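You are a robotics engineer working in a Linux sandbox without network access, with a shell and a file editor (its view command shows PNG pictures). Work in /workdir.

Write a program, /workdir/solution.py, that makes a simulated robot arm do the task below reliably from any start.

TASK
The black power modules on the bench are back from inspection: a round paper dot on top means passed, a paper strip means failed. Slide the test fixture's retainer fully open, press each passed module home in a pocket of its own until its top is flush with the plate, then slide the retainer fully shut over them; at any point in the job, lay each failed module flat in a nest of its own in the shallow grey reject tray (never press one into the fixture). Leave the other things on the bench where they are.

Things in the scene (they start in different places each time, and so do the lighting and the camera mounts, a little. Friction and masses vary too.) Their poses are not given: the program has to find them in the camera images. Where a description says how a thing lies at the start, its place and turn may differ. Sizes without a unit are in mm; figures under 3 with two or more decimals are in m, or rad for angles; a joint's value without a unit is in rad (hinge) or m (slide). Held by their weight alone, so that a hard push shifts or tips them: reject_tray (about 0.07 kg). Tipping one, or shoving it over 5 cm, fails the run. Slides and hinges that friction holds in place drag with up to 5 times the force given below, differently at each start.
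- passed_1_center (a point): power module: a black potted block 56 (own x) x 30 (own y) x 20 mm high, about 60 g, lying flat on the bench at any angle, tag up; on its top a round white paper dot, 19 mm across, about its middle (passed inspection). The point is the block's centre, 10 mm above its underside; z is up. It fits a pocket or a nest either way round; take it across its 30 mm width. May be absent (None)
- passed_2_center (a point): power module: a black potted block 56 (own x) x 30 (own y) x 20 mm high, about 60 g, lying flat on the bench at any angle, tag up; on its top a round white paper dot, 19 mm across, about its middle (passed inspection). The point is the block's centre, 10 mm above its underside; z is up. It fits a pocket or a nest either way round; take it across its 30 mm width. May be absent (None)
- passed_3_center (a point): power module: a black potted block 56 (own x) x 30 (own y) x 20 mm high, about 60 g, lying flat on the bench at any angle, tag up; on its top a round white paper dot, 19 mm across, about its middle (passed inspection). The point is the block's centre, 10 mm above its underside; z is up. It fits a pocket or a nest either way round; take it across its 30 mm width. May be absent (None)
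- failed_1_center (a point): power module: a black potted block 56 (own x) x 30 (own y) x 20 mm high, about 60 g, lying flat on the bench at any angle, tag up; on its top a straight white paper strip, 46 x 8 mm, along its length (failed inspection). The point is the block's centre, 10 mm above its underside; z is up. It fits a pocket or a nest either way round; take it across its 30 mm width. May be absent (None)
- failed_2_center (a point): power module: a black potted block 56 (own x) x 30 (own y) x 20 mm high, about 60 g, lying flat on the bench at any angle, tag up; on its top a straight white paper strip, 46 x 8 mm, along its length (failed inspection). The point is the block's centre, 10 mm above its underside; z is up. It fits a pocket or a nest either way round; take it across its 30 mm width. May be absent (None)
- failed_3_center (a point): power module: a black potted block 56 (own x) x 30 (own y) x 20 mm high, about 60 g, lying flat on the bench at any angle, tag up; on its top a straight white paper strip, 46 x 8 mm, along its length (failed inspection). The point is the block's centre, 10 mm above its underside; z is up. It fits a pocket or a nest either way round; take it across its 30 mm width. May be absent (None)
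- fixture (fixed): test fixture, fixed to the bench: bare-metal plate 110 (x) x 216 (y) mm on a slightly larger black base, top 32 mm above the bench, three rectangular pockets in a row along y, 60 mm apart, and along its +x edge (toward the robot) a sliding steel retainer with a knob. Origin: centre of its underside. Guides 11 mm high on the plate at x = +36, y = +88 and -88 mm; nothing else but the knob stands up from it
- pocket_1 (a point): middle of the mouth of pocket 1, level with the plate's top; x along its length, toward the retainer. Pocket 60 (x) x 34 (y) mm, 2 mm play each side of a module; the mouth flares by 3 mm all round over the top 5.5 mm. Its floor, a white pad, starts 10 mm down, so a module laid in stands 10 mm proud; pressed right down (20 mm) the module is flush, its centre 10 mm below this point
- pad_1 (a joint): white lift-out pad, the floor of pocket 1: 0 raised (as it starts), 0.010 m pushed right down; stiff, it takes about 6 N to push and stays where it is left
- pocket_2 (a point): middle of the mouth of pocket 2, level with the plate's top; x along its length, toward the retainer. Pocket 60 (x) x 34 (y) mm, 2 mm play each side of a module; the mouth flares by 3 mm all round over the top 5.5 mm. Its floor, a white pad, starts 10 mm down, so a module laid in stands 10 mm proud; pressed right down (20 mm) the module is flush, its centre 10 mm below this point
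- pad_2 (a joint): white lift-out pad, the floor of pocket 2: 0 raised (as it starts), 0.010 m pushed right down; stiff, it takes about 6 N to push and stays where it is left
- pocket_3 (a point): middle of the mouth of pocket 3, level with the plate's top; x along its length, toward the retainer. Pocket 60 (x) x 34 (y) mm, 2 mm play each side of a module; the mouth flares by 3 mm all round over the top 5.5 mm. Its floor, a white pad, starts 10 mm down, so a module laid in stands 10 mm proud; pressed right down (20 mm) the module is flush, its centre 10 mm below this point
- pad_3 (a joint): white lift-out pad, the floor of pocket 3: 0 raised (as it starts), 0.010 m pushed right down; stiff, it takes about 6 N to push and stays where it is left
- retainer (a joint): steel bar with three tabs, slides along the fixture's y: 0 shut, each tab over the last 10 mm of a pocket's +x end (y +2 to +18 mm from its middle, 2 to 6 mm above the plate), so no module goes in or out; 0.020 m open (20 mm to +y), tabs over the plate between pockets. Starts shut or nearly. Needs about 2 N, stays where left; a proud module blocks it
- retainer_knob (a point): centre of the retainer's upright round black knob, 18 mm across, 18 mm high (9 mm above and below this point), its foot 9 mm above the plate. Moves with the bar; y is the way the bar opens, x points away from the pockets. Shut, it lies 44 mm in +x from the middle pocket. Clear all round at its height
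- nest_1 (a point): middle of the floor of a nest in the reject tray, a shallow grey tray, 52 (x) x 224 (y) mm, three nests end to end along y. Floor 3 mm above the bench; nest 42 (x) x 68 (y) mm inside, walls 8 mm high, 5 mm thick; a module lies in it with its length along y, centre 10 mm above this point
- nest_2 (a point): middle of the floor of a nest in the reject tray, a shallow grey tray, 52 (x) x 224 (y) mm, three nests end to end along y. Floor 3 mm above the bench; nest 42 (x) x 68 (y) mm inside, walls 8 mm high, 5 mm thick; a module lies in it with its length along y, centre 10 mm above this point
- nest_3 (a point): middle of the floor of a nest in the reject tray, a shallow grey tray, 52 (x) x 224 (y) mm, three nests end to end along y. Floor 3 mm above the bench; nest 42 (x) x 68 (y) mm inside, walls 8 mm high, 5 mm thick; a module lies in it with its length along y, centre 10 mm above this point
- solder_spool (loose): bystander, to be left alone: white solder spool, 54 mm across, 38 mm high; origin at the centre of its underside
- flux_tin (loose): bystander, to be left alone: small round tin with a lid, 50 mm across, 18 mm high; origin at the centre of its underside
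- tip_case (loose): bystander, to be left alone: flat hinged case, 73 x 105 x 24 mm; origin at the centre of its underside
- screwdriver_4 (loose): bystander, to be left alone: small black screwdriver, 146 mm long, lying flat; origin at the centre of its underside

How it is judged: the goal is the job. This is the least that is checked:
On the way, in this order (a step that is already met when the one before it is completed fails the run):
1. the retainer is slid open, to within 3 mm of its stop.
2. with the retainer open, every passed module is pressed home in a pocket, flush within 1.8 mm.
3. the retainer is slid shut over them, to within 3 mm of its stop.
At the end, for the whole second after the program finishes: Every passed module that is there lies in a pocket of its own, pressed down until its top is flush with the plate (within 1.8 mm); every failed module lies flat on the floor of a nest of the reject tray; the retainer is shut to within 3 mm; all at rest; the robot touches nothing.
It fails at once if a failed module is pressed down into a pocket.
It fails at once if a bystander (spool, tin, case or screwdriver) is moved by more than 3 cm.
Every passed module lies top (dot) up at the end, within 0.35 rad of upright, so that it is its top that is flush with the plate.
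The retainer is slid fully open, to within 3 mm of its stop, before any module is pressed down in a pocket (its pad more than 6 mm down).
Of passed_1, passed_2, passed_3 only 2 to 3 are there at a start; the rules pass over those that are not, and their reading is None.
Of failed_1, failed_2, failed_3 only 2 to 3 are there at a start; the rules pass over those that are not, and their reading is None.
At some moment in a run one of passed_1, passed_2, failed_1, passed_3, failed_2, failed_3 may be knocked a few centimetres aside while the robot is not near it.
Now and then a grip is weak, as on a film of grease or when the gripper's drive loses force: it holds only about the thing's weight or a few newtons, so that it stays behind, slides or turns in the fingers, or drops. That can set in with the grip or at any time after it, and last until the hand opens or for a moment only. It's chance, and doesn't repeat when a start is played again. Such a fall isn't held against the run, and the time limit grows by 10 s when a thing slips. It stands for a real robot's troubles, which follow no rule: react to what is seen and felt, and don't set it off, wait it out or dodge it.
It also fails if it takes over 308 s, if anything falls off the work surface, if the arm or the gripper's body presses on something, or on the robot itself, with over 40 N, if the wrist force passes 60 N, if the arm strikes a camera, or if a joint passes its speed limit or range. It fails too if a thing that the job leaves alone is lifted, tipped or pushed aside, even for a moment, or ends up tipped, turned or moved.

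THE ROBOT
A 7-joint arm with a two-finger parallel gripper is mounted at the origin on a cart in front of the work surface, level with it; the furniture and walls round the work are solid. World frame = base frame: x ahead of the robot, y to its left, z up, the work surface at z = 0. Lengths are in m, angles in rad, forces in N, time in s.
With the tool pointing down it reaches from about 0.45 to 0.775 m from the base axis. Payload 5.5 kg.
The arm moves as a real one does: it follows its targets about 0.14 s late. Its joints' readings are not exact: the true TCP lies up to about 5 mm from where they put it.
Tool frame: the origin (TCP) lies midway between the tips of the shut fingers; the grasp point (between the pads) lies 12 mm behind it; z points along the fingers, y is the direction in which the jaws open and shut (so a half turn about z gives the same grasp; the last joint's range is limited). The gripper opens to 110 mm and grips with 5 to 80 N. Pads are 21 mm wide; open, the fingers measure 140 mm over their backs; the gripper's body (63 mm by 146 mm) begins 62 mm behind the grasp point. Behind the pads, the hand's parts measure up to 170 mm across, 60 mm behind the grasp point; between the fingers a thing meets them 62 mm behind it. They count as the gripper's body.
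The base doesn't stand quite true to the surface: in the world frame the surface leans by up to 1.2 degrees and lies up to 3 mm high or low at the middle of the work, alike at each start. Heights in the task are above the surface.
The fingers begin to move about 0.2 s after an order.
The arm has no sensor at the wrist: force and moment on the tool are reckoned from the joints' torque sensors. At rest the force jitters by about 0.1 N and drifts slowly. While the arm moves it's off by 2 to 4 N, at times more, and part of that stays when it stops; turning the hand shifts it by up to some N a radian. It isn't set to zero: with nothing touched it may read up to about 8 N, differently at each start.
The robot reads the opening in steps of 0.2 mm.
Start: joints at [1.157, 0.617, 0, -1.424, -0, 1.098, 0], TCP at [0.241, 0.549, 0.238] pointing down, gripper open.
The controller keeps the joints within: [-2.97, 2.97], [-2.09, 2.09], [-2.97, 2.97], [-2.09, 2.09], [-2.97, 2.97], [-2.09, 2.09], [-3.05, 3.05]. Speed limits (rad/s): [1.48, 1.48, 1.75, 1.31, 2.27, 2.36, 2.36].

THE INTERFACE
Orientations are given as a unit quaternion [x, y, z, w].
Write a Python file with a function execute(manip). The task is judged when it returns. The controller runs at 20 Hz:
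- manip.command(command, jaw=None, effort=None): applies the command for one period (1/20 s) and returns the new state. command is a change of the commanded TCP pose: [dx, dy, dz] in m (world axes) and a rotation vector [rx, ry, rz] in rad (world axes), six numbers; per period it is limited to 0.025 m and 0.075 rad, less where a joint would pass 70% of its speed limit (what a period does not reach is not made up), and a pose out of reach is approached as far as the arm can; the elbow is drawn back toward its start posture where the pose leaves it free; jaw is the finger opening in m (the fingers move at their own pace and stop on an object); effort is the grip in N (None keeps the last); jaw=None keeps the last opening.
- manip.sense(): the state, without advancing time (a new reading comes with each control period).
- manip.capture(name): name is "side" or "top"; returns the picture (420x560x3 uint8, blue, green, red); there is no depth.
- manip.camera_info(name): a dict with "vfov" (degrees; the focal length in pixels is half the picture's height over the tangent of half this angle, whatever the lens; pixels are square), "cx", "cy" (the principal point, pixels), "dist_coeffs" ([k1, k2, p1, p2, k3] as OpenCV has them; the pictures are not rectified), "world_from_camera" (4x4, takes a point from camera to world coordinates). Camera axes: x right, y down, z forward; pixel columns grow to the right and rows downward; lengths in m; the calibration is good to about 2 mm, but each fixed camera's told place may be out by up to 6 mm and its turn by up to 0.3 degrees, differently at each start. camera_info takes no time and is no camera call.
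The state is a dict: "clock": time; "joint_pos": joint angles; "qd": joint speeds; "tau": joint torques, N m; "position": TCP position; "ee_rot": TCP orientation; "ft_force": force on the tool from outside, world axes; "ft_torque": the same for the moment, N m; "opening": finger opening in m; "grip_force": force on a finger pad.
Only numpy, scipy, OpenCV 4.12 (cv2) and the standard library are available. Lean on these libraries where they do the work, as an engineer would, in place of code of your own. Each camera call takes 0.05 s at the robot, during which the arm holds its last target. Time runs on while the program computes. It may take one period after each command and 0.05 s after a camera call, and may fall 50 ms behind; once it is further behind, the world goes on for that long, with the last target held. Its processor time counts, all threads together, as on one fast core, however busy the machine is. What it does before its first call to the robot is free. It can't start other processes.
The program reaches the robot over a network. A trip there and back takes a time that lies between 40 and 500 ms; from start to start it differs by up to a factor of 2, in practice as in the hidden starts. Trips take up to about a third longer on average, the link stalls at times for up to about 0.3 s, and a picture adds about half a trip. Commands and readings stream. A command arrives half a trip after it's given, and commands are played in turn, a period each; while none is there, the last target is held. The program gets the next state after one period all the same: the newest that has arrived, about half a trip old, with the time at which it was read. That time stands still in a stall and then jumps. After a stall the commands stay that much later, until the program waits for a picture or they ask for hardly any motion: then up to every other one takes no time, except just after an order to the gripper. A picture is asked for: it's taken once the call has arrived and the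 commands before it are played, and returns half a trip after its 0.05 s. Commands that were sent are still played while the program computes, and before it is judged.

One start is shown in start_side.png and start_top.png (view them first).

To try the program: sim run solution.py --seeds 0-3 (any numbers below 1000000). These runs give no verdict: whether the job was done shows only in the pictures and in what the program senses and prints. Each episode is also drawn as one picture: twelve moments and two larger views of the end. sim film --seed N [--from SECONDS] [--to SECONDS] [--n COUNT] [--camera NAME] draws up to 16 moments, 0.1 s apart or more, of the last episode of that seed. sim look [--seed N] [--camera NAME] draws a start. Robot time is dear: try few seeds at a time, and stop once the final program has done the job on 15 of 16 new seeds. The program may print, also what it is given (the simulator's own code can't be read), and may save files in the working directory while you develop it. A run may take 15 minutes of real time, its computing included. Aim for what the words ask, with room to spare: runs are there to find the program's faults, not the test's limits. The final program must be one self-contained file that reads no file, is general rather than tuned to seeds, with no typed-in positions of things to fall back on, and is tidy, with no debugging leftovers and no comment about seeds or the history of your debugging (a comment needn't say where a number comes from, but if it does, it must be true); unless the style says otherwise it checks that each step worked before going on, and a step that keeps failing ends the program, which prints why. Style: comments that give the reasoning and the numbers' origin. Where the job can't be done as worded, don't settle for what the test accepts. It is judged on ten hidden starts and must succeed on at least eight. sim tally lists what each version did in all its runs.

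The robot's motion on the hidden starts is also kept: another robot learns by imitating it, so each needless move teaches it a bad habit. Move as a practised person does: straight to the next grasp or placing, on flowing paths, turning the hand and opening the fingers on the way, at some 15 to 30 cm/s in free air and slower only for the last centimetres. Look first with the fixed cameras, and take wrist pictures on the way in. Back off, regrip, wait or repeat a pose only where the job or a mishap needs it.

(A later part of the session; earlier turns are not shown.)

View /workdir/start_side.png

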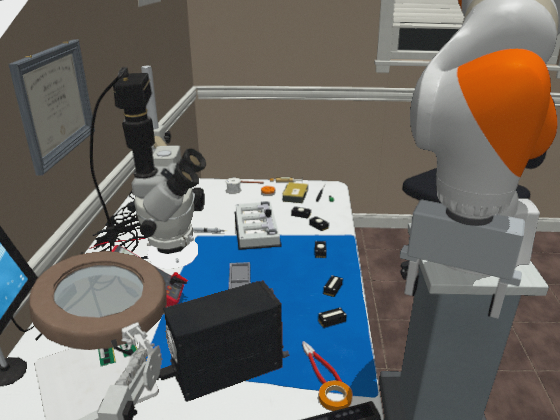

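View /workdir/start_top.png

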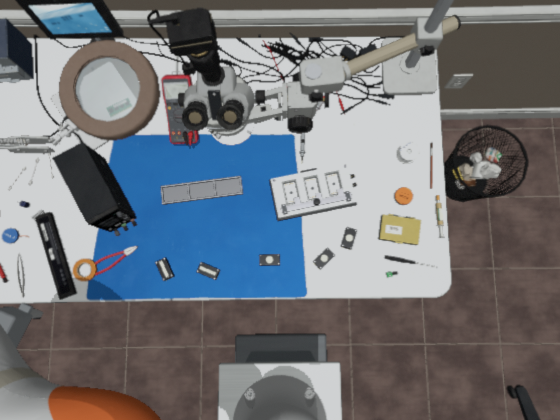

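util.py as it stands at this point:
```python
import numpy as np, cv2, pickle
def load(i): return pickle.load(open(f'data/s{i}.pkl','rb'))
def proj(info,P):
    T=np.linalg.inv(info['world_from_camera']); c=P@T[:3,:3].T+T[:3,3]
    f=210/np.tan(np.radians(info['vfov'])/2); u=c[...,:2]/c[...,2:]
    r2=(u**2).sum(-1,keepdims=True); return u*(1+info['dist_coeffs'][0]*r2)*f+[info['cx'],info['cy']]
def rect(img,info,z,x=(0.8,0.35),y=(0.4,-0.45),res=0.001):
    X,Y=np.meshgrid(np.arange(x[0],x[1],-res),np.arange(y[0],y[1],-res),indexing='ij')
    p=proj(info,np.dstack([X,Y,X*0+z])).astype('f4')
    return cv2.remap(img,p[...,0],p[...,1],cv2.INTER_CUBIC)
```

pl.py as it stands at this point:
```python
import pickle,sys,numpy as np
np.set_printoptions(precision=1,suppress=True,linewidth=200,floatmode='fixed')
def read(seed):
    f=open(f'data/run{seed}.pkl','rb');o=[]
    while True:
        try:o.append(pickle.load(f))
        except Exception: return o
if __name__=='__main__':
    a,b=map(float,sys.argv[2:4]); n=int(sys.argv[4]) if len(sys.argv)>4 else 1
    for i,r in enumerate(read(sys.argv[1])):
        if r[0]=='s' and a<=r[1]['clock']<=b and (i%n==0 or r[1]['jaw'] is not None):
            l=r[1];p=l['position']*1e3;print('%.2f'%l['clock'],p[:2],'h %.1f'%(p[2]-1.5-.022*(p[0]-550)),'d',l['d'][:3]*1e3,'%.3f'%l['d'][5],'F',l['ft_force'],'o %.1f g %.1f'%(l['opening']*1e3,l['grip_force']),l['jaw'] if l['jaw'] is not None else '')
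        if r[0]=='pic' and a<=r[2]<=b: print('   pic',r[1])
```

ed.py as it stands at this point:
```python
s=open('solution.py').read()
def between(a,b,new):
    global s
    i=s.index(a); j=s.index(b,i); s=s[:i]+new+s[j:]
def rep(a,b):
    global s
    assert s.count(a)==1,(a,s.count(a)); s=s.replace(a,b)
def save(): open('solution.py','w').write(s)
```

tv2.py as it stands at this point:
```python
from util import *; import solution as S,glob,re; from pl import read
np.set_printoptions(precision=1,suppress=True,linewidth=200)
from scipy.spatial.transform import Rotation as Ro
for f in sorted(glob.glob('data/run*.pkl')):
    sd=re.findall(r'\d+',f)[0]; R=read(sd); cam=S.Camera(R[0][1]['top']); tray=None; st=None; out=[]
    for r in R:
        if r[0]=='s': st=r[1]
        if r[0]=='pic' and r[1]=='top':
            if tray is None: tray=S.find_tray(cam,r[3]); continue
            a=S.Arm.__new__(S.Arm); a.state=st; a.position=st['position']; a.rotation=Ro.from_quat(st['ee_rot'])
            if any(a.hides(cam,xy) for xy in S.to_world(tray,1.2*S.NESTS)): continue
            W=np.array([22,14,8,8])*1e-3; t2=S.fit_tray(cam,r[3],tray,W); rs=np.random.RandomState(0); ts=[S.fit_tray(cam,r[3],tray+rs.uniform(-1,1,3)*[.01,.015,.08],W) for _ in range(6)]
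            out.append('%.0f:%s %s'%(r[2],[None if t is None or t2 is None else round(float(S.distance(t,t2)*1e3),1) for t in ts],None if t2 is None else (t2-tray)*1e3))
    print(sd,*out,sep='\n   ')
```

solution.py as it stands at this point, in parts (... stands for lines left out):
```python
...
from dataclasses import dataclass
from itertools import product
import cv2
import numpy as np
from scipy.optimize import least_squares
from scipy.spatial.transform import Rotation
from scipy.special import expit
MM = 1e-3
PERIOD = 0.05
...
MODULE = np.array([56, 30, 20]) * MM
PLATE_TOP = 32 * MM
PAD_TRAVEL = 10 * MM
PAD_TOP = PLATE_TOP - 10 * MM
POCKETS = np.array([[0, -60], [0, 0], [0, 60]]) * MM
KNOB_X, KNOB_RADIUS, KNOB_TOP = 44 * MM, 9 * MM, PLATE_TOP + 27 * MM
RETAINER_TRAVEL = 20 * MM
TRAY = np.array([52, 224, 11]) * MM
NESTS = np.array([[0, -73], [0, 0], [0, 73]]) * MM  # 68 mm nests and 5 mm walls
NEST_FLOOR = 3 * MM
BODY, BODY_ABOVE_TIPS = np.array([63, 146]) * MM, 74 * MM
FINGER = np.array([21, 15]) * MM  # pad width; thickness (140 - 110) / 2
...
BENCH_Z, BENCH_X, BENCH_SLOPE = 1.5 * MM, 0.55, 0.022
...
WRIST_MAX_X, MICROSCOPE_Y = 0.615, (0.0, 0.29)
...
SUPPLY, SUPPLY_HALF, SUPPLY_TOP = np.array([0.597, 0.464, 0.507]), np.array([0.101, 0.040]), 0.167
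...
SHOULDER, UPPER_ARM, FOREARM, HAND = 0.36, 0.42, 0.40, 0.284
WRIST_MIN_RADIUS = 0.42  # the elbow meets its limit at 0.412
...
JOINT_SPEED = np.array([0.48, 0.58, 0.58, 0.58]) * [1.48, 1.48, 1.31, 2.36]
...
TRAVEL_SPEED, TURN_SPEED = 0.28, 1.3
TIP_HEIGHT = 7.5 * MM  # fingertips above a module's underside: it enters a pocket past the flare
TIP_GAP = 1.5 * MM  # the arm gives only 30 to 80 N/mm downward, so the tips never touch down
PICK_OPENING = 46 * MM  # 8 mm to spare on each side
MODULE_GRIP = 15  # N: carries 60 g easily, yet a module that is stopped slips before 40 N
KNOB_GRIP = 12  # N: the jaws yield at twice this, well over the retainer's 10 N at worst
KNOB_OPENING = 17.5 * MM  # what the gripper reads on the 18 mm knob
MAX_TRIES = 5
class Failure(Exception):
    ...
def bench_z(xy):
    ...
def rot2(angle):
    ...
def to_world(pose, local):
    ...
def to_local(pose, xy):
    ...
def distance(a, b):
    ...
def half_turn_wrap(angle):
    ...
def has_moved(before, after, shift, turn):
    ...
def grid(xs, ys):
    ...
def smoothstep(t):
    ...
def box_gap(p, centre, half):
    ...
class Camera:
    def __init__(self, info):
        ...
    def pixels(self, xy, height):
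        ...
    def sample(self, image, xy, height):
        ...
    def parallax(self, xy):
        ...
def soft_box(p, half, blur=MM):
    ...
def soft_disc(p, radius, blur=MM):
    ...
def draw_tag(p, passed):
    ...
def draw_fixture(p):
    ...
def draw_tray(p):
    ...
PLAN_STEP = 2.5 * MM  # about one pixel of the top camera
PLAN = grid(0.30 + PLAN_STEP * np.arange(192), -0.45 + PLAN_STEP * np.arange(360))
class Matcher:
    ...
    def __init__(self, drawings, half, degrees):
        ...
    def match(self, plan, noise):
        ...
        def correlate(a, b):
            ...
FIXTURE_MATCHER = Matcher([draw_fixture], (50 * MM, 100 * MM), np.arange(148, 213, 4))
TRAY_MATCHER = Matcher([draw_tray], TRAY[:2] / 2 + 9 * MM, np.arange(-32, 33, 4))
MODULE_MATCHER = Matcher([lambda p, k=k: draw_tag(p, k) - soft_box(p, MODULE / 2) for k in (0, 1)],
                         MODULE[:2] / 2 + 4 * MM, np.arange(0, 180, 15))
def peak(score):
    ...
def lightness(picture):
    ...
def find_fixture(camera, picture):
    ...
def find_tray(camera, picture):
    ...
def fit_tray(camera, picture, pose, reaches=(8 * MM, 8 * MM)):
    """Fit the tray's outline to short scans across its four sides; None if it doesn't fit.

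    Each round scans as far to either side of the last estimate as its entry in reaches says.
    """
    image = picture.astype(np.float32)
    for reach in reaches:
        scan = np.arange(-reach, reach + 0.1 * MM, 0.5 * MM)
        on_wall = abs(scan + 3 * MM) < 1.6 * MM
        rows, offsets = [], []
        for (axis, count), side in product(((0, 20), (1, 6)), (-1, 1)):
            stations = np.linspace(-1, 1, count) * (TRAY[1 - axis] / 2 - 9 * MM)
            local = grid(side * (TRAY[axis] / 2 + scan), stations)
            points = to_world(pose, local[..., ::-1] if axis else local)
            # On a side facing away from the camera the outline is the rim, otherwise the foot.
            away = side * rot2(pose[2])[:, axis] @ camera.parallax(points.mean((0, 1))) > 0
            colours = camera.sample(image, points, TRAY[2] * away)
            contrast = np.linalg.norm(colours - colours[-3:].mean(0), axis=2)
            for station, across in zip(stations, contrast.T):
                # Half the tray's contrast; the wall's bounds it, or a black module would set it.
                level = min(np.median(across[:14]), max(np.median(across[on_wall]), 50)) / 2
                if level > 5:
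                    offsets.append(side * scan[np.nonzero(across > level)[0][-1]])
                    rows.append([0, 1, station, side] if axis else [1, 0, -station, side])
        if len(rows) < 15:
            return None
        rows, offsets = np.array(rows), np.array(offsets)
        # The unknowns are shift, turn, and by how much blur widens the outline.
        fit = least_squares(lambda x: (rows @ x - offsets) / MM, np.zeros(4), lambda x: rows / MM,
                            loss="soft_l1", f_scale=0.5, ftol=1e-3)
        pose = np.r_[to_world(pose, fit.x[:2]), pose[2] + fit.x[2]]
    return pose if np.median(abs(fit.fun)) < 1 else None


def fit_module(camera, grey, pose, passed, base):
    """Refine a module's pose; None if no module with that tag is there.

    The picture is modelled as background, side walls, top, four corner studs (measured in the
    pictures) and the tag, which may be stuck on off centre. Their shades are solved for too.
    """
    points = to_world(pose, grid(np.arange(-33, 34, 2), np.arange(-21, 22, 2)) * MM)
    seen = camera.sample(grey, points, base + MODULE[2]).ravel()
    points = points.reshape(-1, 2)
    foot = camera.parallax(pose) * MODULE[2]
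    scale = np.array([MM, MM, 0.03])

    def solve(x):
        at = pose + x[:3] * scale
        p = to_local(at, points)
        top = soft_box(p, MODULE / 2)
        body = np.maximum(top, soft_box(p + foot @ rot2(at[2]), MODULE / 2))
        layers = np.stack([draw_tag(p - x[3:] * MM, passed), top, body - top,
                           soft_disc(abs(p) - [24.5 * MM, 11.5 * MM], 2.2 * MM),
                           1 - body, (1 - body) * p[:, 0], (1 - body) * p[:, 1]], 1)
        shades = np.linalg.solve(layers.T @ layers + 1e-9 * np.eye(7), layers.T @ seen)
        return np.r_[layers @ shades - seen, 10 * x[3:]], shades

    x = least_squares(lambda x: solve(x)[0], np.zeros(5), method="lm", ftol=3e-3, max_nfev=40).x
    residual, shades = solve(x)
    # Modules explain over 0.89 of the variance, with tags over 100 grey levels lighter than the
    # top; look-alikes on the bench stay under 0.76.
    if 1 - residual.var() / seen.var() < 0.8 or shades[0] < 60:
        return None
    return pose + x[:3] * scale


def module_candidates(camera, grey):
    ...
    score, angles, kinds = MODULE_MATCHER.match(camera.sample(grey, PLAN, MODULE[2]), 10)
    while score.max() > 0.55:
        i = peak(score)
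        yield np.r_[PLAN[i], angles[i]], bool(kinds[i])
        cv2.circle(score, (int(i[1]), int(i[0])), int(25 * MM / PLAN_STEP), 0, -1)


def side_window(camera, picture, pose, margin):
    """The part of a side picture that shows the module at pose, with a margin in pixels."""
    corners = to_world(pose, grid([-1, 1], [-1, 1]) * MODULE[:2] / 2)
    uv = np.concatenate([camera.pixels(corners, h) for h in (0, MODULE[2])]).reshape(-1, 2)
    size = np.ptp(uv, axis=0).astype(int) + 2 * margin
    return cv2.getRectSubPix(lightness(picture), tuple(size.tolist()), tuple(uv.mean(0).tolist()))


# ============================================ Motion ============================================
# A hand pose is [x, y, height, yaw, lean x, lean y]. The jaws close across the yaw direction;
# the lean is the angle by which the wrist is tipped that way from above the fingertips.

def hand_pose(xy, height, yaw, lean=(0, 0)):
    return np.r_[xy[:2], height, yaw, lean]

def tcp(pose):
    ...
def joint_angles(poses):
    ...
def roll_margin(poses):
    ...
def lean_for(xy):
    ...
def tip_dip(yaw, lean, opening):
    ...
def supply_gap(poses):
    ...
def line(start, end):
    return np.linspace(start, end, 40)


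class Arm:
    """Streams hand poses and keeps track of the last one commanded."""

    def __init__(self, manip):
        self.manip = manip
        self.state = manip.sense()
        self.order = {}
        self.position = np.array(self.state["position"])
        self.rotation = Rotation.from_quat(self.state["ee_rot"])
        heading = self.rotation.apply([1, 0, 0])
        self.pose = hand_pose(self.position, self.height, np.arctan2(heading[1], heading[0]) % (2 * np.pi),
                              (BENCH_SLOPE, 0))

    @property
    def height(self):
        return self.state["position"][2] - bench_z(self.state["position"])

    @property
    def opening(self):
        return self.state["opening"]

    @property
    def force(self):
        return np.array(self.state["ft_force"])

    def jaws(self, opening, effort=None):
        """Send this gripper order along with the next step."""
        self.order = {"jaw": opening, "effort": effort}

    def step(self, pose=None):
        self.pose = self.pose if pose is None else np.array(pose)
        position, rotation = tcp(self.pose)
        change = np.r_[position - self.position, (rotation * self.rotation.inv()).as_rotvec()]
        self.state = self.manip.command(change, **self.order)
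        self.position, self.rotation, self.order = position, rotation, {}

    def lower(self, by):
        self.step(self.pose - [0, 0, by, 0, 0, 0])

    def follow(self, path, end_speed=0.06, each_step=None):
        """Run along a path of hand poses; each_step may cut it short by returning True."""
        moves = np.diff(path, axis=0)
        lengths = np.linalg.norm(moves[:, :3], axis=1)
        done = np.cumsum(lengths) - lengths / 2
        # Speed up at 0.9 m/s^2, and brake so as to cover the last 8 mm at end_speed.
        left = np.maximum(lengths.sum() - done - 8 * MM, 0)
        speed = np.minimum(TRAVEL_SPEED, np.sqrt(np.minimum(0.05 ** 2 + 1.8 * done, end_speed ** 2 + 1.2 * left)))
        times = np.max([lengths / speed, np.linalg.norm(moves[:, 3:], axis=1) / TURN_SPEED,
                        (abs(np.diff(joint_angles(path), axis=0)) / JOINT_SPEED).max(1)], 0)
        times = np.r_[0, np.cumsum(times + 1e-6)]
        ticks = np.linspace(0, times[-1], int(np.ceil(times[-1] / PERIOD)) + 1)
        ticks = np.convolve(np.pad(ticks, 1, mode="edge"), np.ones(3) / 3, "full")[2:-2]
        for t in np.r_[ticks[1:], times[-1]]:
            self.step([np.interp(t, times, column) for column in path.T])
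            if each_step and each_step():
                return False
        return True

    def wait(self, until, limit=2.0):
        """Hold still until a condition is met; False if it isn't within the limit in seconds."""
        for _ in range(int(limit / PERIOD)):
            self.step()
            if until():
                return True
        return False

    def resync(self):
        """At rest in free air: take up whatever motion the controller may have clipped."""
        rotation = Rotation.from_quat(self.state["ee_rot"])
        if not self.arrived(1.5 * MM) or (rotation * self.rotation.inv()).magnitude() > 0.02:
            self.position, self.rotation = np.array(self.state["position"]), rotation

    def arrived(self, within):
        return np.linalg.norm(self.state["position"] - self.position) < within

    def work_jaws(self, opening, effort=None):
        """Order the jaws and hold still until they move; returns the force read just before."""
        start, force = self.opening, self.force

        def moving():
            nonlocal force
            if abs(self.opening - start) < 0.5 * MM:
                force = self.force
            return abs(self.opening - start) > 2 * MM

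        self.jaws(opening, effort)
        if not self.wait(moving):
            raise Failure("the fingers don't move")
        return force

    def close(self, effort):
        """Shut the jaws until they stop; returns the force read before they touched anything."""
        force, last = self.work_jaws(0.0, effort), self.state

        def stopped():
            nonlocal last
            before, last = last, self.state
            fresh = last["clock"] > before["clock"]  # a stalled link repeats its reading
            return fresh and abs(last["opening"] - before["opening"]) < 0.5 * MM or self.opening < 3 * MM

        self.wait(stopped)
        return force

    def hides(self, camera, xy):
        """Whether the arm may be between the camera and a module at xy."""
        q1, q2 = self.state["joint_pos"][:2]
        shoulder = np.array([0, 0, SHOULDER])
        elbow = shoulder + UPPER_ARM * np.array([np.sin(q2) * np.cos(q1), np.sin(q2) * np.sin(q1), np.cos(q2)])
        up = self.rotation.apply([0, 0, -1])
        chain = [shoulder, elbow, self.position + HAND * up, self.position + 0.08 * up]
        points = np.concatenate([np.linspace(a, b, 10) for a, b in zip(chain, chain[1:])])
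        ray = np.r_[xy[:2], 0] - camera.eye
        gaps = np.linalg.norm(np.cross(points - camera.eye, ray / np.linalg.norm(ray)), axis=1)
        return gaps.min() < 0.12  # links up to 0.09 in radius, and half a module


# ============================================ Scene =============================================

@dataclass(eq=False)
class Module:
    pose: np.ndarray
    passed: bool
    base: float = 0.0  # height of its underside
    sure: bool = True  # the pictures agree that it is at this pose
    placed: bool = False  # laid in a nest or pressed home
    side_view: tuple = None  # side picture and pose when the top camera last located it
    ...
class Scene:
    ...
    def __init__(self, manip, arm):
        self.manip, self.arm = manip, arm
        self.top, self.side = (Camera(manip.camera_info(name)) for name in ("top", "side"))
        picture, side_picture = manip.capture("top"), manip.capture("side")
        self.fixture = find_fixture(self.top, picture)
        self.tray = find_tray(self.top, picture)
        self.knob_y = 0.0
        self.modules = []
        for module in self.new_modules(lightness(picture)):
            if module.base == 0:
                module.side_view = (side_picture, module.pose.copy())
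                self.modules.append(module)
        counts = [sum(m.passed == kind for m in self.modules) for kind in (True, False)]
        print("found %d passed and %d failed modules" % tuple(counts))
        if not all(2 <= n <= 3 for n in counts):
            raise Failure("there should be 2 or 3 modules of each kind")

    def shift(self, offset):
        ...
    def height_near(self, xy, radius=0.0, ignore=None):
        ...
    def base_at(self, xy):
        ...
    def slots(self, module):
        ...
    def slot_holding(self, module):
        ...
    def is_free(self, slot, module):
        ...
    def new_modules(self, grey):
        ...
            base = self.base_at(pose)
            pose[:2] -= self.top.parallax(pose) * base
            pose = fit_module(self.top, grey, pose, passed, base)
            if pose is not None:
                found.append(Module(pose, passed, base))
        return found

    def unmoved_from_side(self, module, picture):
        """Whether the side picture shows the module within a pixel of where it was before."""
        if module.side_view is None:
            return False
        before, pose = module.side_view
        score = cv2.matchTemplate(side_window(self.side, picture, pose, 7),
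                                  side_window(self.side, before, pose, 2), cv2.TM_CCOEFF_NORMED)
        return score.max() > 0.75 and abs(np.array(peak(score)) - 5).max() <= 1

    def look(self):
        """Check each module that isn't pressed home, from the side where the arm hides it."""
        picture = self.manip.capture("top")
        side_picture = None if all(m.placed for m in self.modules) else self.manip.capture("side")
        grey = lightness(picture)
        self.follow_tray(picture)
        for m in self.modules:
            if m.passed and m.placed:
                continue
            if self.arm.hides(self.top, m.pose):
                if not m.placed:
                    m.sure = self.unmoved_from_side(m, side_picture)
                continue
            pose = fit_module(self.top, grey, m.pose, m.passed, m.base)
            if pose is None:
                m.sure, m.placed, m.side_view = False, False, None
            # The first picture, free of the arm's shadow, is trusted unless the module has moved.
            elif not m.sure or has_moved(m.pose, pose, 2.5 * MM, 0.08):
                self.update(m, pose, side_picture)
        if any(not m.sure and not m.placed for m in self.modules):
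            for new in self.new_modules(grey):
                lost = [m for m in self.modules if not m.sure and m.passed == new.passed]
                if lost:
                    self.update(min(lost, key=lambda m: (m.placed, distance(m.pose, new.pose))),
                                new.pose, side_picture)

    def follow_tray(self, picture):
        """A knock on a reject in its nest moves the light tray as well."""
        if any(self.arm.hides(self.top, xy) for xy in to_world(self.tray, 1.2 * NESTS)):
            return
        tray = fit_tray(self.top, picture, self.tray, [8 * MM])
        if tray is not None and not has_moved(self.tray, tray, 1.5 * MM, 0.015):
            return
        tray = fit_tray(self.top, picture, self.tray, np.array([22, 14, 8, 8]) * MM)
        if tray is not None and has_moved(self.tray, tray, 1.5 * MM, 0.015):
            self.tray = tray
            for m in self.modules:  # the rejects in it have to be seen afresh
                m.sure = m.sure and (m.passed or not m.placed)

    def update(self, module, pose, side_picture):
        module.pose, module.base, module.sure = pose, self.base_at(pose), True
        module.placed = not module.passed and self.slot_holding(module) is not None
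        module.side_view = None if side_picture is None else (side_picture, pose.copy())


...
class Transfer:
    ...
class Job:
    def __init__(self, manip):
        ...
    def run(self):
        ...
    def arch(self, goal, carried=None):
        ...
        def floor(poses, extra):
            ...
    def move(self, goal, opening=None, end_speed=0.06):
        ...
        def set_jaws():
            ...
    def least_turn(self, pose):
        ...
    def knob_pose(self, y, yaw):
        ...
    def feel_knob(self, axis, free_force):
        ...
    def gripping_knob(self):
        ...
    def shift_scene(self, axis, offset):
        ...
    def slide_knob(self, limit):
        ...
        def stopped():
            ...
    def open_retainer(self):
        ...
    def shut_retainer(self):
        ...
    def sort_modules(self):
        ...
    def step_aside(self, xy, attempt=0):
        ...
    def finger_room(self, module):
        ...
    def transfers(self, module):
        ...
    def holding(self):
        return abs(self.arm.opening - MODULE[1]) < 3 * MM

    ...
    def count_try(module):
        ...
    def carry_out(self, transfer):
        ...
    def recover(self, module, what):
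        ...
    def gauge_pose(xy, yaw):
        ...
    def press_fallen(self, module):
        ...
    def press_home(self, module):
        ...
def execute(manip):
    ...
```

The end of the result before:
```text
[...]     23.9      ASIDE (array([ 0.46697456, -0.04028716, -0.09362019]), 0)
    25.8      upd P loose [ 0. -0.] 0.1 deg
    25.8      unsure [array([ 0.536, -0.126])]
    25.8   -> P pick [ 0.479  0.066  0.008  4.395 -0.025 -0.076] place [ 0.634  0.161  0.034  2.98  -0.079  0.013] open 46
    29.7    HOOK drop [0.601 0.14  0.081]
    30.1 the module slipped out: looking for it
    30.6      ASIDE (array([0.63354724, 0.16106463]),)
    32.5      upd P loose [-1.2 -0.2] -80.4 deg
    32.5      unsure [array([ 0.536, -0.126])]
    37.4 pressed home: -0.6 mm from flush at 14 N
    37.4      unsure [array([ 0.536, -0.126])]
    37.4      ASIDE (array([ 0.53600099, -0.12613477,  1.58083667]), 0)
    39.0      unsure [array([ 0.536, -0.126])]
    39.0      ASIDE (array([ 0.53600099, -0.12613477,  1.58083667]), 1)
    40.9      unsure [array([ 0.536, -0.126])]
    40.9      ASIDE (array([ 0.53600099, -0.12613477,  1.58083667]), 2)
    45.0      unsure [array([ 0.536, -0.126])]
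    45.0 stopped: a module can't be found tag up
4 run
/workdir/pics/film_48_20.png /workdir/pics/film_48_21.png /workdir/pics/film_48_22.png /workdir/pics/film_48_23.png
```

```bash
cd /workdir; python3 - <<'E'
from util import *; from pl import read
rows=[]
for sd,c,t in ((20,(.568,.144),31),(20,(.56,-.16),21),(21,(.535,-.17),18.4),(22,(.539,0),36),(23,(.536,-.126),12.5),(23,(.536,-.126),40.8)):
    R=read(sd); I=R[0][1]
    top=[r for r in R if r[0]=='pic' and r[1]=='top' and r[2]>t-.2][0][3]; side=[r for r in R if r[0]=='pic' and r[1]=='side' and r[2]>t-.2][0][3]
    a=rect(top,I['top'],.02,(c[0]+.08,c[0]-.08),(c[1]+.08,c[1]-.08),.0004)[:400,:400]
    u=proj(I['side'],np.array([*c,.01])); b=cv2.resize(cv2.getRectSubPix(side,(57,57),tuple(u)),(400,400),interpolation=cv2.INTER_CUBIC)
    rows.append(np.hstack([a,b]))
cv2.imwrite('z.png',np.vstack([np.hstack(rows[i:i+2]) for i in (0,2,4)]))
E
```

View /workdir/z.png

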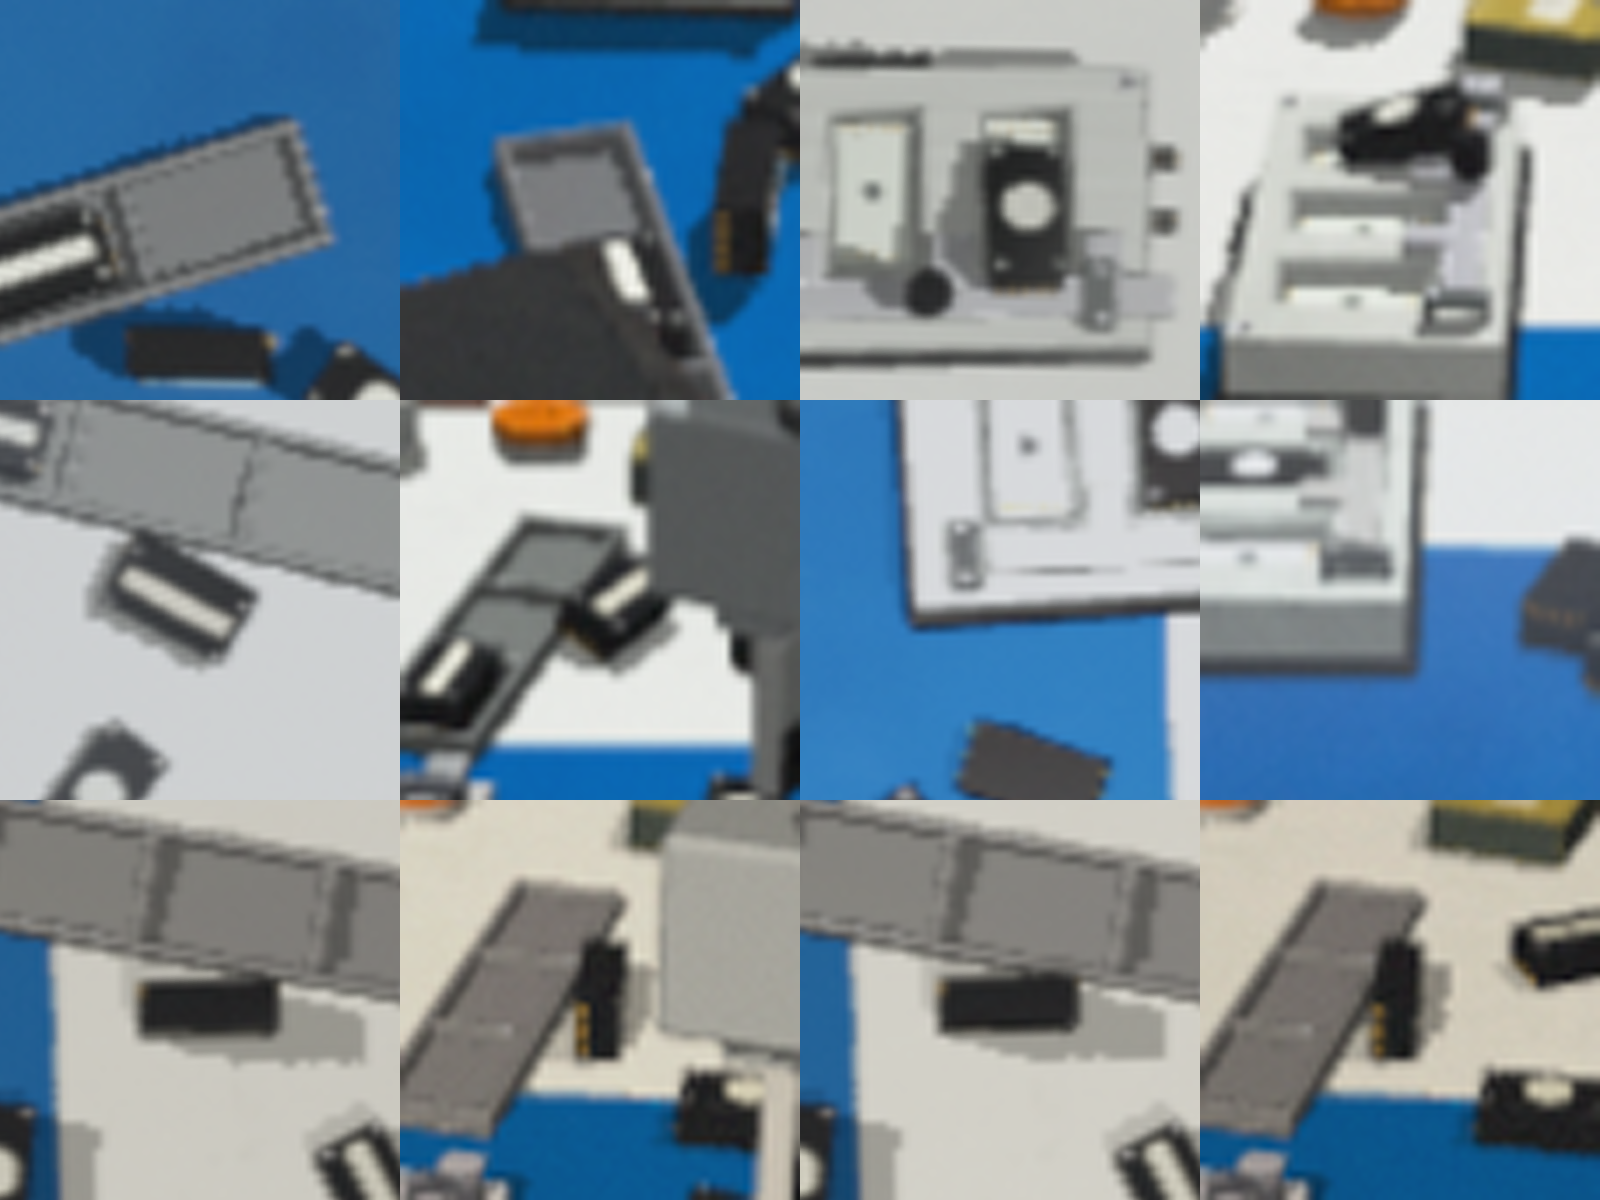

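```bash
cd /workdir; cat > sv.py <<'E'
from util import *; from pl import read; import solution as S
rows=[]
for sd,c,t in ((7,(.444,.093),28.5),(14,(.394,.326),34.3),(16,(.454,.077),17.4),(22,(.437,.03),32.9),(23,(.467,-.04),23.9),(7,(.424,-.014),10.7)):
    R=read(sd); I=R[0][1]; P=[r for r in R if r[0]=='pic' and r[1]=='side']
    u=proj(I['side'],np.array([*c,.01])); g=lambda p:cv2.resize(cv2.getRectSubPix(p,(57,57),tuple(u)),(400,400),interpolation=cv2.INTER_CUBIC)
    rows.append(np.hstack([g(P[0][3]),g([r for r in P if r[2]>t-.2][0][3])]))
cv2.imwrite('z.png',np.vstack([np.hstack(rows[i:i+2]) for i in (0,2,4)]))
E
python3 sv.py
```

View /workdir/z.png

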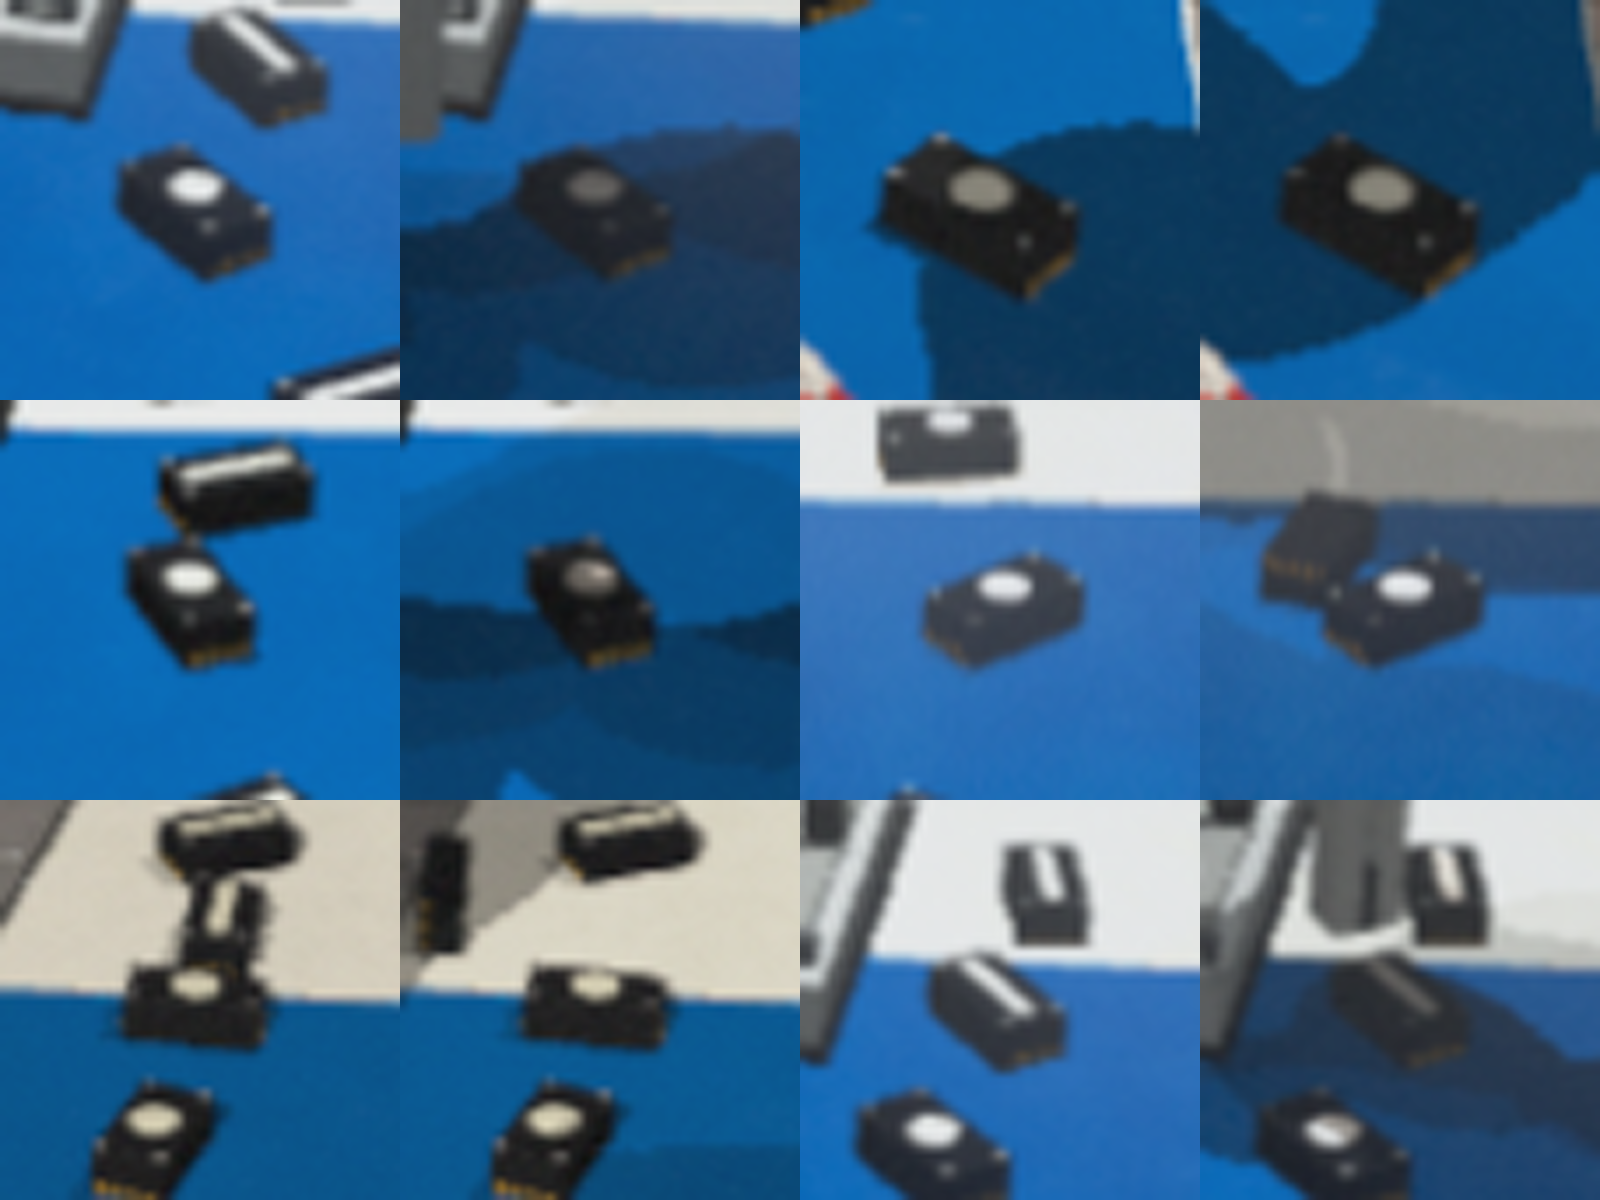

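```bash
cd /workdir; python3 - <<'E'
from ed import *
between("def side_window(","# ============================================ Motion",'''def spot_tag(camera, picture, pose, passed, base):
    """Score and offset of the best match for a module's top face within 20 mm of its pose.

    For the side camera, whose slanting view is too coarse to grasp by. Only the top face is
    matched, and in the logarithm of the red channel, so shadows and neighbours hardly count.
    """
    face, window = (np.arange(-n, n + 1) * 2 * MM for n in (15, 25))
    p = grid(face, face) @ rot2(pose[2])
    mask = (abs(p) < MODULE[:2] / 2 - 2 * MM).all(-1).astype(np.float32)
    red = np.log(picture[..., 2].astype(np.float32) + 20)
    plan = camera.sample(red, grid(window, window) + pose[:2], base + MODULE[2])
    score = cv2.matchTemplate(plan, draw_tag(p, passed).astype(np.float32), cv2.TM_CCOEFF_NORMED, mask=mask)
    i = peak(np.nan_to_num(score, posinf=0))
    return score[i], window[list(i)] - face[0]


''')
between("    def unmoved_from_side(","    def look(self",'''    def note_side_view(self, module, picture):
        """Remember where the side camera, with its own offset, sees a module; if it does."""
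        module.side_view = None
        if picture is not None:
            score, offset = spot_tag(self.side, picture, module.pose, module.passed, module.base)
            if score > 0.65:
                module.side_view = module.pose + np.r_[offset, 0]

    def unmoved_from_side(self, module, picture):
        score, offset = spot_tag(self.side, picture, module.side_view, module.passed, module.base)
        return score > 0.55 and np.linalg.norm(offset) < 7 * MM

''')
rep("module.side_view = (side_picture, module.pose.copy())","self.note_side_view(module, side_picture)")
rep("        module.side_view = None if side_picture is None else (side_picture, pose.copy())\n","        self.note_side_view(module, side_picture)\n")
rep("    side_view: tuple = None  # side picture and pose when the top camera last located it","    side_view: np.ndarray = None  # its pose as the side camera sees it")
between("            if self.arm.hides(self.top, m.pose):","        if any(not m.sure and not m.placed",'''            hidden = self.arm.hides(self.top, m.pose)
            pose = None if hidden else fit_module(self.top, grey, m.pose, m.passed, m.base)
            if pose is not None:
                # The first picture, clear of the arm's shadow, is kept unless the module has moved.
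                if not m.sure or has_moved(m.pose, pose, 2.5 * MM, 0.08):
                    self.update(m, pose, side_picture)
            elif not m.placed and m.side_view is not None:
                m.sure = self.unmoved_from_side(m, side_picture)
            elif not hidden:
                m.sure = m.placed = False
''')
rep('''    # Modules explain over 0.89 of the variance, with tags over 100 grey levels lighter than the
    # top; look-alikes on the bench stay under 0.76.
    if 1 - residual.var() / seen.var() < 0.8 or shades[0] < 60:''','''    fit_module.q = (1 - residual.var() / seen.var(), shades[0], shades[1])
    if 1 - residual.var() / seen.var() < 0.8 or shades[0] < 0.7 * shades[1]:''')
rep('''            contrast = np.linalg.norm(colours - colours[-3:].mean(0), axis=2)
''','''            ground = colours[-3:].mean(0)
            change = colours - ground
            # On the blue mat only a change of hue counts, which leaves out the tray's shadow.
            hue = ground / np.linalg.norm(ground, axis=1, keepdims=True) * (ground[:, :1] > 1.5 * ground[:, 2:])
            contrast = np.linalg.norm(change - hue * (change * hue).sum(2, keepdims=True), axis=2)
''')
rep('''        if tray is not None and not has_moved(self.tray, tray, 1.5 * MM, 0.015):''','''        if tray is not None and not has_moved(self.tray, tray, 2 * MM, 0.02):''')
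rep('''has_moved(self.tray, tray, 1.5 * MM, 0.015):''','''has_moved(self.tray, tray, 2 * MM, 0.02):''')
rep("        return abs(self.arm.opening - MODULE[1]) < 3 * MM\n","        return 27 * MM < self.arm.opening < 36 * MM  # 36 across the corners of one propped on a wall\n")
save()
E
python3 tv2.py | awk '/^[0-9]/{printf "\n%s: ",$1} /^ /{sub(/\[[^]]*\]/,""); gsub(/ +/," "); printf "%s",$0}'; echo
cat > sv2.py <<'E'
from util import *; from pl import read; import solution as S,glob,re,io,contextlib
from scipy.spatial.transform import Rotation as Ro
class M:
    def __init__(s,R): s.R=R
    def camera_info(s,n): return s.R[0][1][n]
    def capture(s,n): return [r for r in s.R if r[0]=='pic' and r[1]==n][0][3]
for f in sorted(glob.glob('data/run*.pkl')):
    sd=re.findall(r'\d+',f)[0]; R=read(sd)
    with contextlib.redirect_stdout(io.StringIO()): sc=S.Scene(M(R),None)
    for m in sc.modules:
        o=[]
        for r in R:
            if r[0]=='pic' and r[1]=='side':
                s,d=S.spot_tag(sc.side,r[3],m.pose if m.side_view is None else m.side_view,m.passed,0); o.append('%2.0f/%-2.0f'%(s*100,np.linalg.norm(d)*1e3))
        print(sd,m.pose[:2].round(2),'--' if m.side_view is None else ((m.side_view-m.pose)[:2]*1e3).round(),*o)
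E
python3 sv2.py | head -75; time sim look --seed 100 --camera top
```

```text

0:  6: [ 0.1 -0.1 0.0] 38: [ 0.1 -0.2 0.7] 41: [ 0.1 -0.1 1.1]
1:  7: [0.1 0.0 0.2] 13: [ 0.1 -0.0 -1.5] 17: [-0.0 0.0 -0.4] 22: [ 0.0 0.0 -1.2] 27: [ 0.0 0.1 -0.5] 34: [ 0.0 0.0 -1.0] 38: [ 0.0 0.0 -0.5]
10:  8: [ 0.0 -0.2 -0.9] 30: [ 5.0 -0.3 -53.4]
11:  7: [ 0.2 0.1 -1.1] 23: [0.1 0.1 0.1] 29: [ 0.1 0.0 -0.3] 38: [ 0.1 -0.0 -0.5] 42: [ 0.1 0.1 -0.2]
12:  9: [0.1 0.0 0.7] 38: [0.1 0.1 0.1] 41: [0.1 0.0 0.7]
13:  8: [ 0.1 0.1 -0.1] 32: [-0.0 0.2 0.1] 40: [-0.0 0.2 0.3] 44: [-0.0 0.2 -0.4]
14:  8: [ 0.1 -0.1 -0.6] 25: [ 0.1 -0.0 0.9] 30: [-0.5 -0.1 16.2] 42: [-1.1 -0.5 31.4] 51: [-2.5 0.7 27.7] 59: [-5.9 0.4 29.0] 65: [-6.0 0.4 28.7] 66: [-6.0 0.4 28.9]
15:  7: [-0.0 -0.1 -0.1] 23: [ 0.0 -0.0 -0.0] 30: [ 0.1 -0.1 -1.8] 33: [ 0.0 -0.1 0.1]
16:  8: [ 0.1 -0.0 0.1] 32: [0.0 0.1 1.4] 36: [0.0 0.2 1.1]
17:  7: [ 0.1 -0.1 -0.2] 23: [ 0.0 -0.2 -0.7] 31: [ 0.0 -0.1 0.1] 39: [ 0.0 -0.1 0.0] 43: [ 0.0 -0.1 -0.3]
2:  6: [ 0.3 1.0 -1.1] 27: [ 0.2 0.7 -1.0] 40: [ 0.2 0.5 -0.8] 47: [ 0.2 0.9 -0.7] 50: None
20:  8: [-0.1 0.3 0.3] 28: [-0.1 -0.0 0.4] 29: [-0.0 0.3 -0.4] 31: [-0.0 -0.0 0.8] 36: [-0.0 0.0 0.6]
21:  8: [ 0.0 -0.1 1.0] 19: [-0.2 0.1 -0.1] 23: [-0.2 0.1 0.5] 27: [-0.1 0.2 0.9] 31: [-0.0 0.2 0.1] 35: [-0.0 0.1 0.7]
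22:  8: [ 0.1 -0.0 -0.2] 14: [0.1 0.0 0.1] 26: [ 0.1 0.0 -0.0] 33: [0.1 0.1 0.2] 35: [0.0 0.1 0.0] 36: [0.1 0.1 0.2] 40: [0.1 0.1 0.1]
23:  7: [ 0.2 -0.0 3.4] 13: None 17: None 26: None 32: None 37: [ 1.0 -0.2 1.5] 39: [-0.6 -5.1 2.4] 41: None 45: None
3:  6: [0.1 0.1 0.4] 12: [0.1 0.2 0.3] 16: [0.1 0.2 0.7] 21: [0.1 0.1 0.9] 28: [0.1 0.1 0.1] 30: [0.1 0.1 0.3]
4:  7: [0.1 0.0 1.3] 35: [0.1 0.1 1.3] 39: [0.1 0.1 2.2]
5:  8: [ 0.0 0.1 -0.2] 23: [ 0.0 0.1 -0.8] 29: [ 0.1 0.1 -0.8] 32: [ 0.1 0.1 -1.1]
6:  6: [ 0.1 -0.0 -0.5] 12: [-0.0 0.1 -1.6] 17: [ 0.1 -0.0 -1.8] 24: [ 0.1 0.0 -1.9] 35: [ 0.1 -0.0 -1.4] 39: [ 0.1 -0.0 -1.9]
7:  8: [ 0.0 -0.0 -0.7] 11: [ 0.1 0.0 -0.1] 13: [ 0.0 0.0 -0.5] 20: [ 0.0 0.1 -1.0] 43: [ -4.3 -2.0 -70.7]
8:  7: [-0.2 -0.2 -1.2] 20: [-0.2 -0.1 -1.2] 25: [-0.2 -0.2 -0.8] 33: [-0.1 -0.2 -1.0] 41: [-0.2 -0.1 -0.7] 45: [-0.2 -0.2 -1.0]
9:  8: [ 0.0 -0.1 -0.2] 37: [ 0.0 -0.1 -0.7] 40: [ 0.0 -0.1 -1.0]
0 [0.5 0.0] [-4.0 18.0] 89/0  90/0  89/0  89/0  89/0  91/0 
0 [0.4 0.1] [-6.0 16.0] 92/0  89/2  92/0  92/0  92/0  18/4 
0 [0.5 0.2] [-6.0 16.0] 93/0  93/0  25/20 37/6  33/26 21/22
0 [ 0.5 -0.2] -- 56/22 56/22 56/22 23/11 40/21 28/22
0 [0.5 0.3] [-6.0 12.0] 89/0  89/0  89/0  89/0  23/15 30/20
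1 [ 0.5 -0.2] [ 4.0 -4.0] 84/0  83/0  84/0  84/0  83/0  84/0 
1 [ 0.4 -0.1] [2.0 0.0] 82/0  84/0  82/0  82/0  56/20 39/20
1 [0.4 0.2] [ 4.0 -6.0] 91/0  91/0  90/3  90/0  89/0  23/12
1 [0.5 0.0] [ 4.0 -6.0] 87/0  86/0  33/12 26/27  7/20 17/7 
1 [0.5 0.3] [ 4.0 -6.0] 93/0  93/0  93/0  31/27 22/27 25/27
10 [0.5 0.0] [ 2.0 12.0] 94/0  94/0  95/0  95/0  94/0 
10 [0.4 0.1] [ 0.0 10.0] 91/0  93/0  92/2  92/2  19/16
10 [ 0.5 -0.1] [ 0.0 18.0] 81/0  80/0  29/13 34/27 22/26
10 [0.4 0.3] [ 0.0 10.0] 93/0  94/0  93/0  15/26 23/19
11 [ 0.5 -0.0] [20.0  0.0] 94/0  94/0  94/0  93/0  95/2  23/21
11 [ 0.4 -0.2] [20.0  4.0] 85/0  85/0  88/0  88/0  85/0  85/0 
11 [0.5 0.2] [18.0  2.0] 94/0  94/0  94/0  93/0  45/4  44/4 
11 [0.5 0.1] [18.0  0.0] 94/0  96/0  94/0  23/21 24/21 21/23
11 [ 0.5 -0.2] [20.0  6.0] 86/0  85/0  23/7  40/24 39/18 43/22
12 [0.4 0.1] [2.0 0.0] 89/0  89/0  90/0  45/23 28/21 18/14
12 [0.4 0.0] [4.0 0.0] 88/0  87/0  17/26 11/18 10/28 27/9 
12 [ 0.5 -0.2] [6.0 2.0] 76/0  76/0  76/0  76/0  76/0  39/12
12 [0.5 0.2] [2.0 0.0] 89/0  88/0  89/0  90/0  23/12 27/21
12 [0.4 0.3] [0.0 0.0] 89/0  89/0  89/0  26/20 34/16 39/16
13 [0.4 0.2] [-8.0 -4.0] 91/0  91/0  91/0  92/3  91/0  91/0 
13 [ 0.5 -0.0] [-6.0 -2.0] 83/0  85/0  24/20 15/28 16/22 14/28
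13 [ 0.4 -0.1] [-6.0  2.0] 86/0  86/0  85/0  85/0  83/0  41/14
13 [0.4 0.1] [-6.0 -2.0] 90/0  89/0  90/0  91/2  32/14 47/21
13 [0.4 0.3] [-8.0 -4.0] 91/0  91/0  91/0  40/21 14/16 27/20
14 [ 0.5 -0.2] [8.0 6.0] 80/0  80/0  80/0  80/0  80/0  80/0  81/0  80/0  51/20
14 [0.5 0.1] [ 6.0 -2.0] 91/0  92/0  27/8   5/26 25/4  25/22 18/12 25/16 27/28
14 [ 0.4 -0.1] [8.0 4.0] 80/0  80/0  80/0  80/0  62/21 68/21 61/21 55/21 37/24
14 [0.5 0.2] [6.0 0.0] 90/0  90/2  92/0  33/22 31/21 24/20 30/22 22/23 15/22
14 [0.4 0.3] [ 8.0 -2.0] 88/0  92/0  92/0  92/0  92/0  94/0  92/0  93/0  92/0 
15 [0.4 0.0] [-2.0  6.0] 93/0  93/0  94/0  51/17 15/4 
15 [0.4 0.2] [-2.0  6.0] 92/0  93/0  92/0  92/0  89/0 
15 [ 0.4 -0.2] [-2.0 12.0] 75/0  75/0  75/0  75/0  49/10
15 [0.4 0.1] [-2.0  6.0] 89/0  89/0  22/2  34/6  17/28
16 [ 0.5 -0.1] [8.0 6.0] 82/0  84/0  82/0  82/0  32/20
16 [0.5 0.1] [8.0 2.0] 92/0  92/0  93/0  86/2  92/0 
16 [ 0.4 -0.0] [8.0 2.0] 85/0  85/0  23/24 20/10 28/22
16 [0.4 0.2] [8.0 4.0] 91/0  91/0  91/0  29/25 31/23
17 [ 0.5 -0.0] [  4.0 -10.0] 81/0  81/0  11/22 18/23 25/27 25/28
17 [0.4 0.1] [  4.0 -10.0] 91/0  89/0  91/0  91/0  41/28 12/23
17 [0.4 0.2] [ 4.0 -8.0] 91/0  93/0  91/0  91/0  90/0  25/26
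17 [ 0.5 -0.2] [ 4.0 -8.0] 82/0  82/0  69/0  82/0  82/0  82/0 
17 [0.4 0.3] [ 2.0 -8.0] 90/0  90/0  90/0  23/18 30/16 41/22
2 [ 0.5 -0.2] -- 35/23 44/20 46/10 36/23 50/23 34/23 34/23 58/13
2 [ 0.4 -0.0] [ 2.0 20.0] 80/3  81/3  25/23 22/20 22/20 22/20 22/20 35/20
2 [0.4 0.1] [ 2.0 18.0] 90/0  90/0  90/0  90/0  90/0  90/0  91/2  26/17
2 [ 0.4 -0.1] [ 8.0 20.0] 84/11 85/11 84/11 27/20 22/22 24/15 28/6  27/18
2 [0.4 0.3] [ 2.0 14.0] 90/0  90/2  90/0  90/0  90/0  90/0  90/0  90/0 
2 [0.4 0.2] [ 4.0 14.0] 90/0  90/0  90/0  90/0  37/15 33/13 35/16 37/16
20 [0.5 0.2] [8.0 4.0] 91/0  91/0  91/0  31/28 16/24 32/28 37/28 35/28 32/28
20 [0.5 0.1] [8.0 2.0] 92/0  92/0  92/0  37/22 92/0  92/0  93/0  92/0  92/0 
20 [0.4 0.0] [8.0 2.0] 90/0  89/0  22/21 24/8  29/20 18/13 29/8  25/21 26/26
20 [ 0.4 -0.2] [8.0 6.0] 81/0  81/0  81/0  81/0  15/20 44/28 44/19 37/28 31/28
21 [0.5 0.1] [-10.0   2.0] 87/0  88/0  20/21 13/23 24/16 12/8  15/24 24/13
21 [0.5 0.3] [-10.0   0.0] 92/0  89/2  92/0  92/0  92/0  92/0  92/0  92/0 
21 [0.5 0.0] [-10.0   2.0] 92/0  92/0  92/0  87/0  92/0  92/0  92/0  88/0 
21 [ 0.5 -0.1] [-10.0   8.0] 84/0  84/0  84/0  47/6  79/2  79/2  79/2  44/18
21 [ 0.5 -0.2] -- 60/14 59/14 59/14 26/22 27/20 33/6  28/22 28/20
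22 [0.4 0.0] [0.0 6.0] 95/0  94/0  95/0  97/2  35/23 94/0  95/0  95/0  95/0 
22 [ 0.5 -0.1] [ 0.0 12.0] 84/0  89/2  86/0  84/0  85/2  62/20 31/20 21/16 33/4 
22 [ 0.4 -0.2] [ 0.0 12.0] 87/0  80/0  79/0  86/0  30/28 23/10 47/3  44/17 39/8 
22 [0.5 0.2] [-2.0  4.0] 93/0  93/0  24/24 33/12 21/22 19/10 24/21 26/7  19/21
23 [0.5 0.1] [0.0 8.0] 91/0  91/0  88/0  90/0  91/0  91/0  33/21 28/20 31/20 38/19 27/23
23 [ 0.5 -0.0] [ 2.0 10.0] 84/0  84/0  70/24 68/26 81/0  81/0  81/0  81/0  49/0  81/0  81/0 
23 [ 0.5 -0.2] [ 4.0 14.0] 70/0  70/0  31/12 35/9  76/0  70/0  69/0  67/0  43/2  70/0  71/0 
23 [ 0.5 -0.1] [ 2.0 14.0] 88/0  89/2  29/26 21/10 41/14 37/13 45/13 30/28 47/8  54/13 41/13
23 [0.5 0.2] [-2.0  8.0] 91/0  91/0  91/0  91/0  33/23 50/17 47/20 44/17 38/17 49/17 42/21
3 [0.4 0.0] [0.0 0.0] 92/0  92/0  93/0  28/16 25/21
3 [ 0.4 -0.2] [-2.0  0.0] 69/0  59/3  30/20 54/24 39/23
3 [0.5 0.2] [0.0 2.0] 93/0  93/0  93/0  93/0  41/22
3 [0.5 0.1] [0.0 2.0] 92/0  92/0  92/0  92/0  92/0 
picture: /workdir/pics/look_1.png

real	0m6.135s
user	0m0.037s
sys	0m0.015s
```

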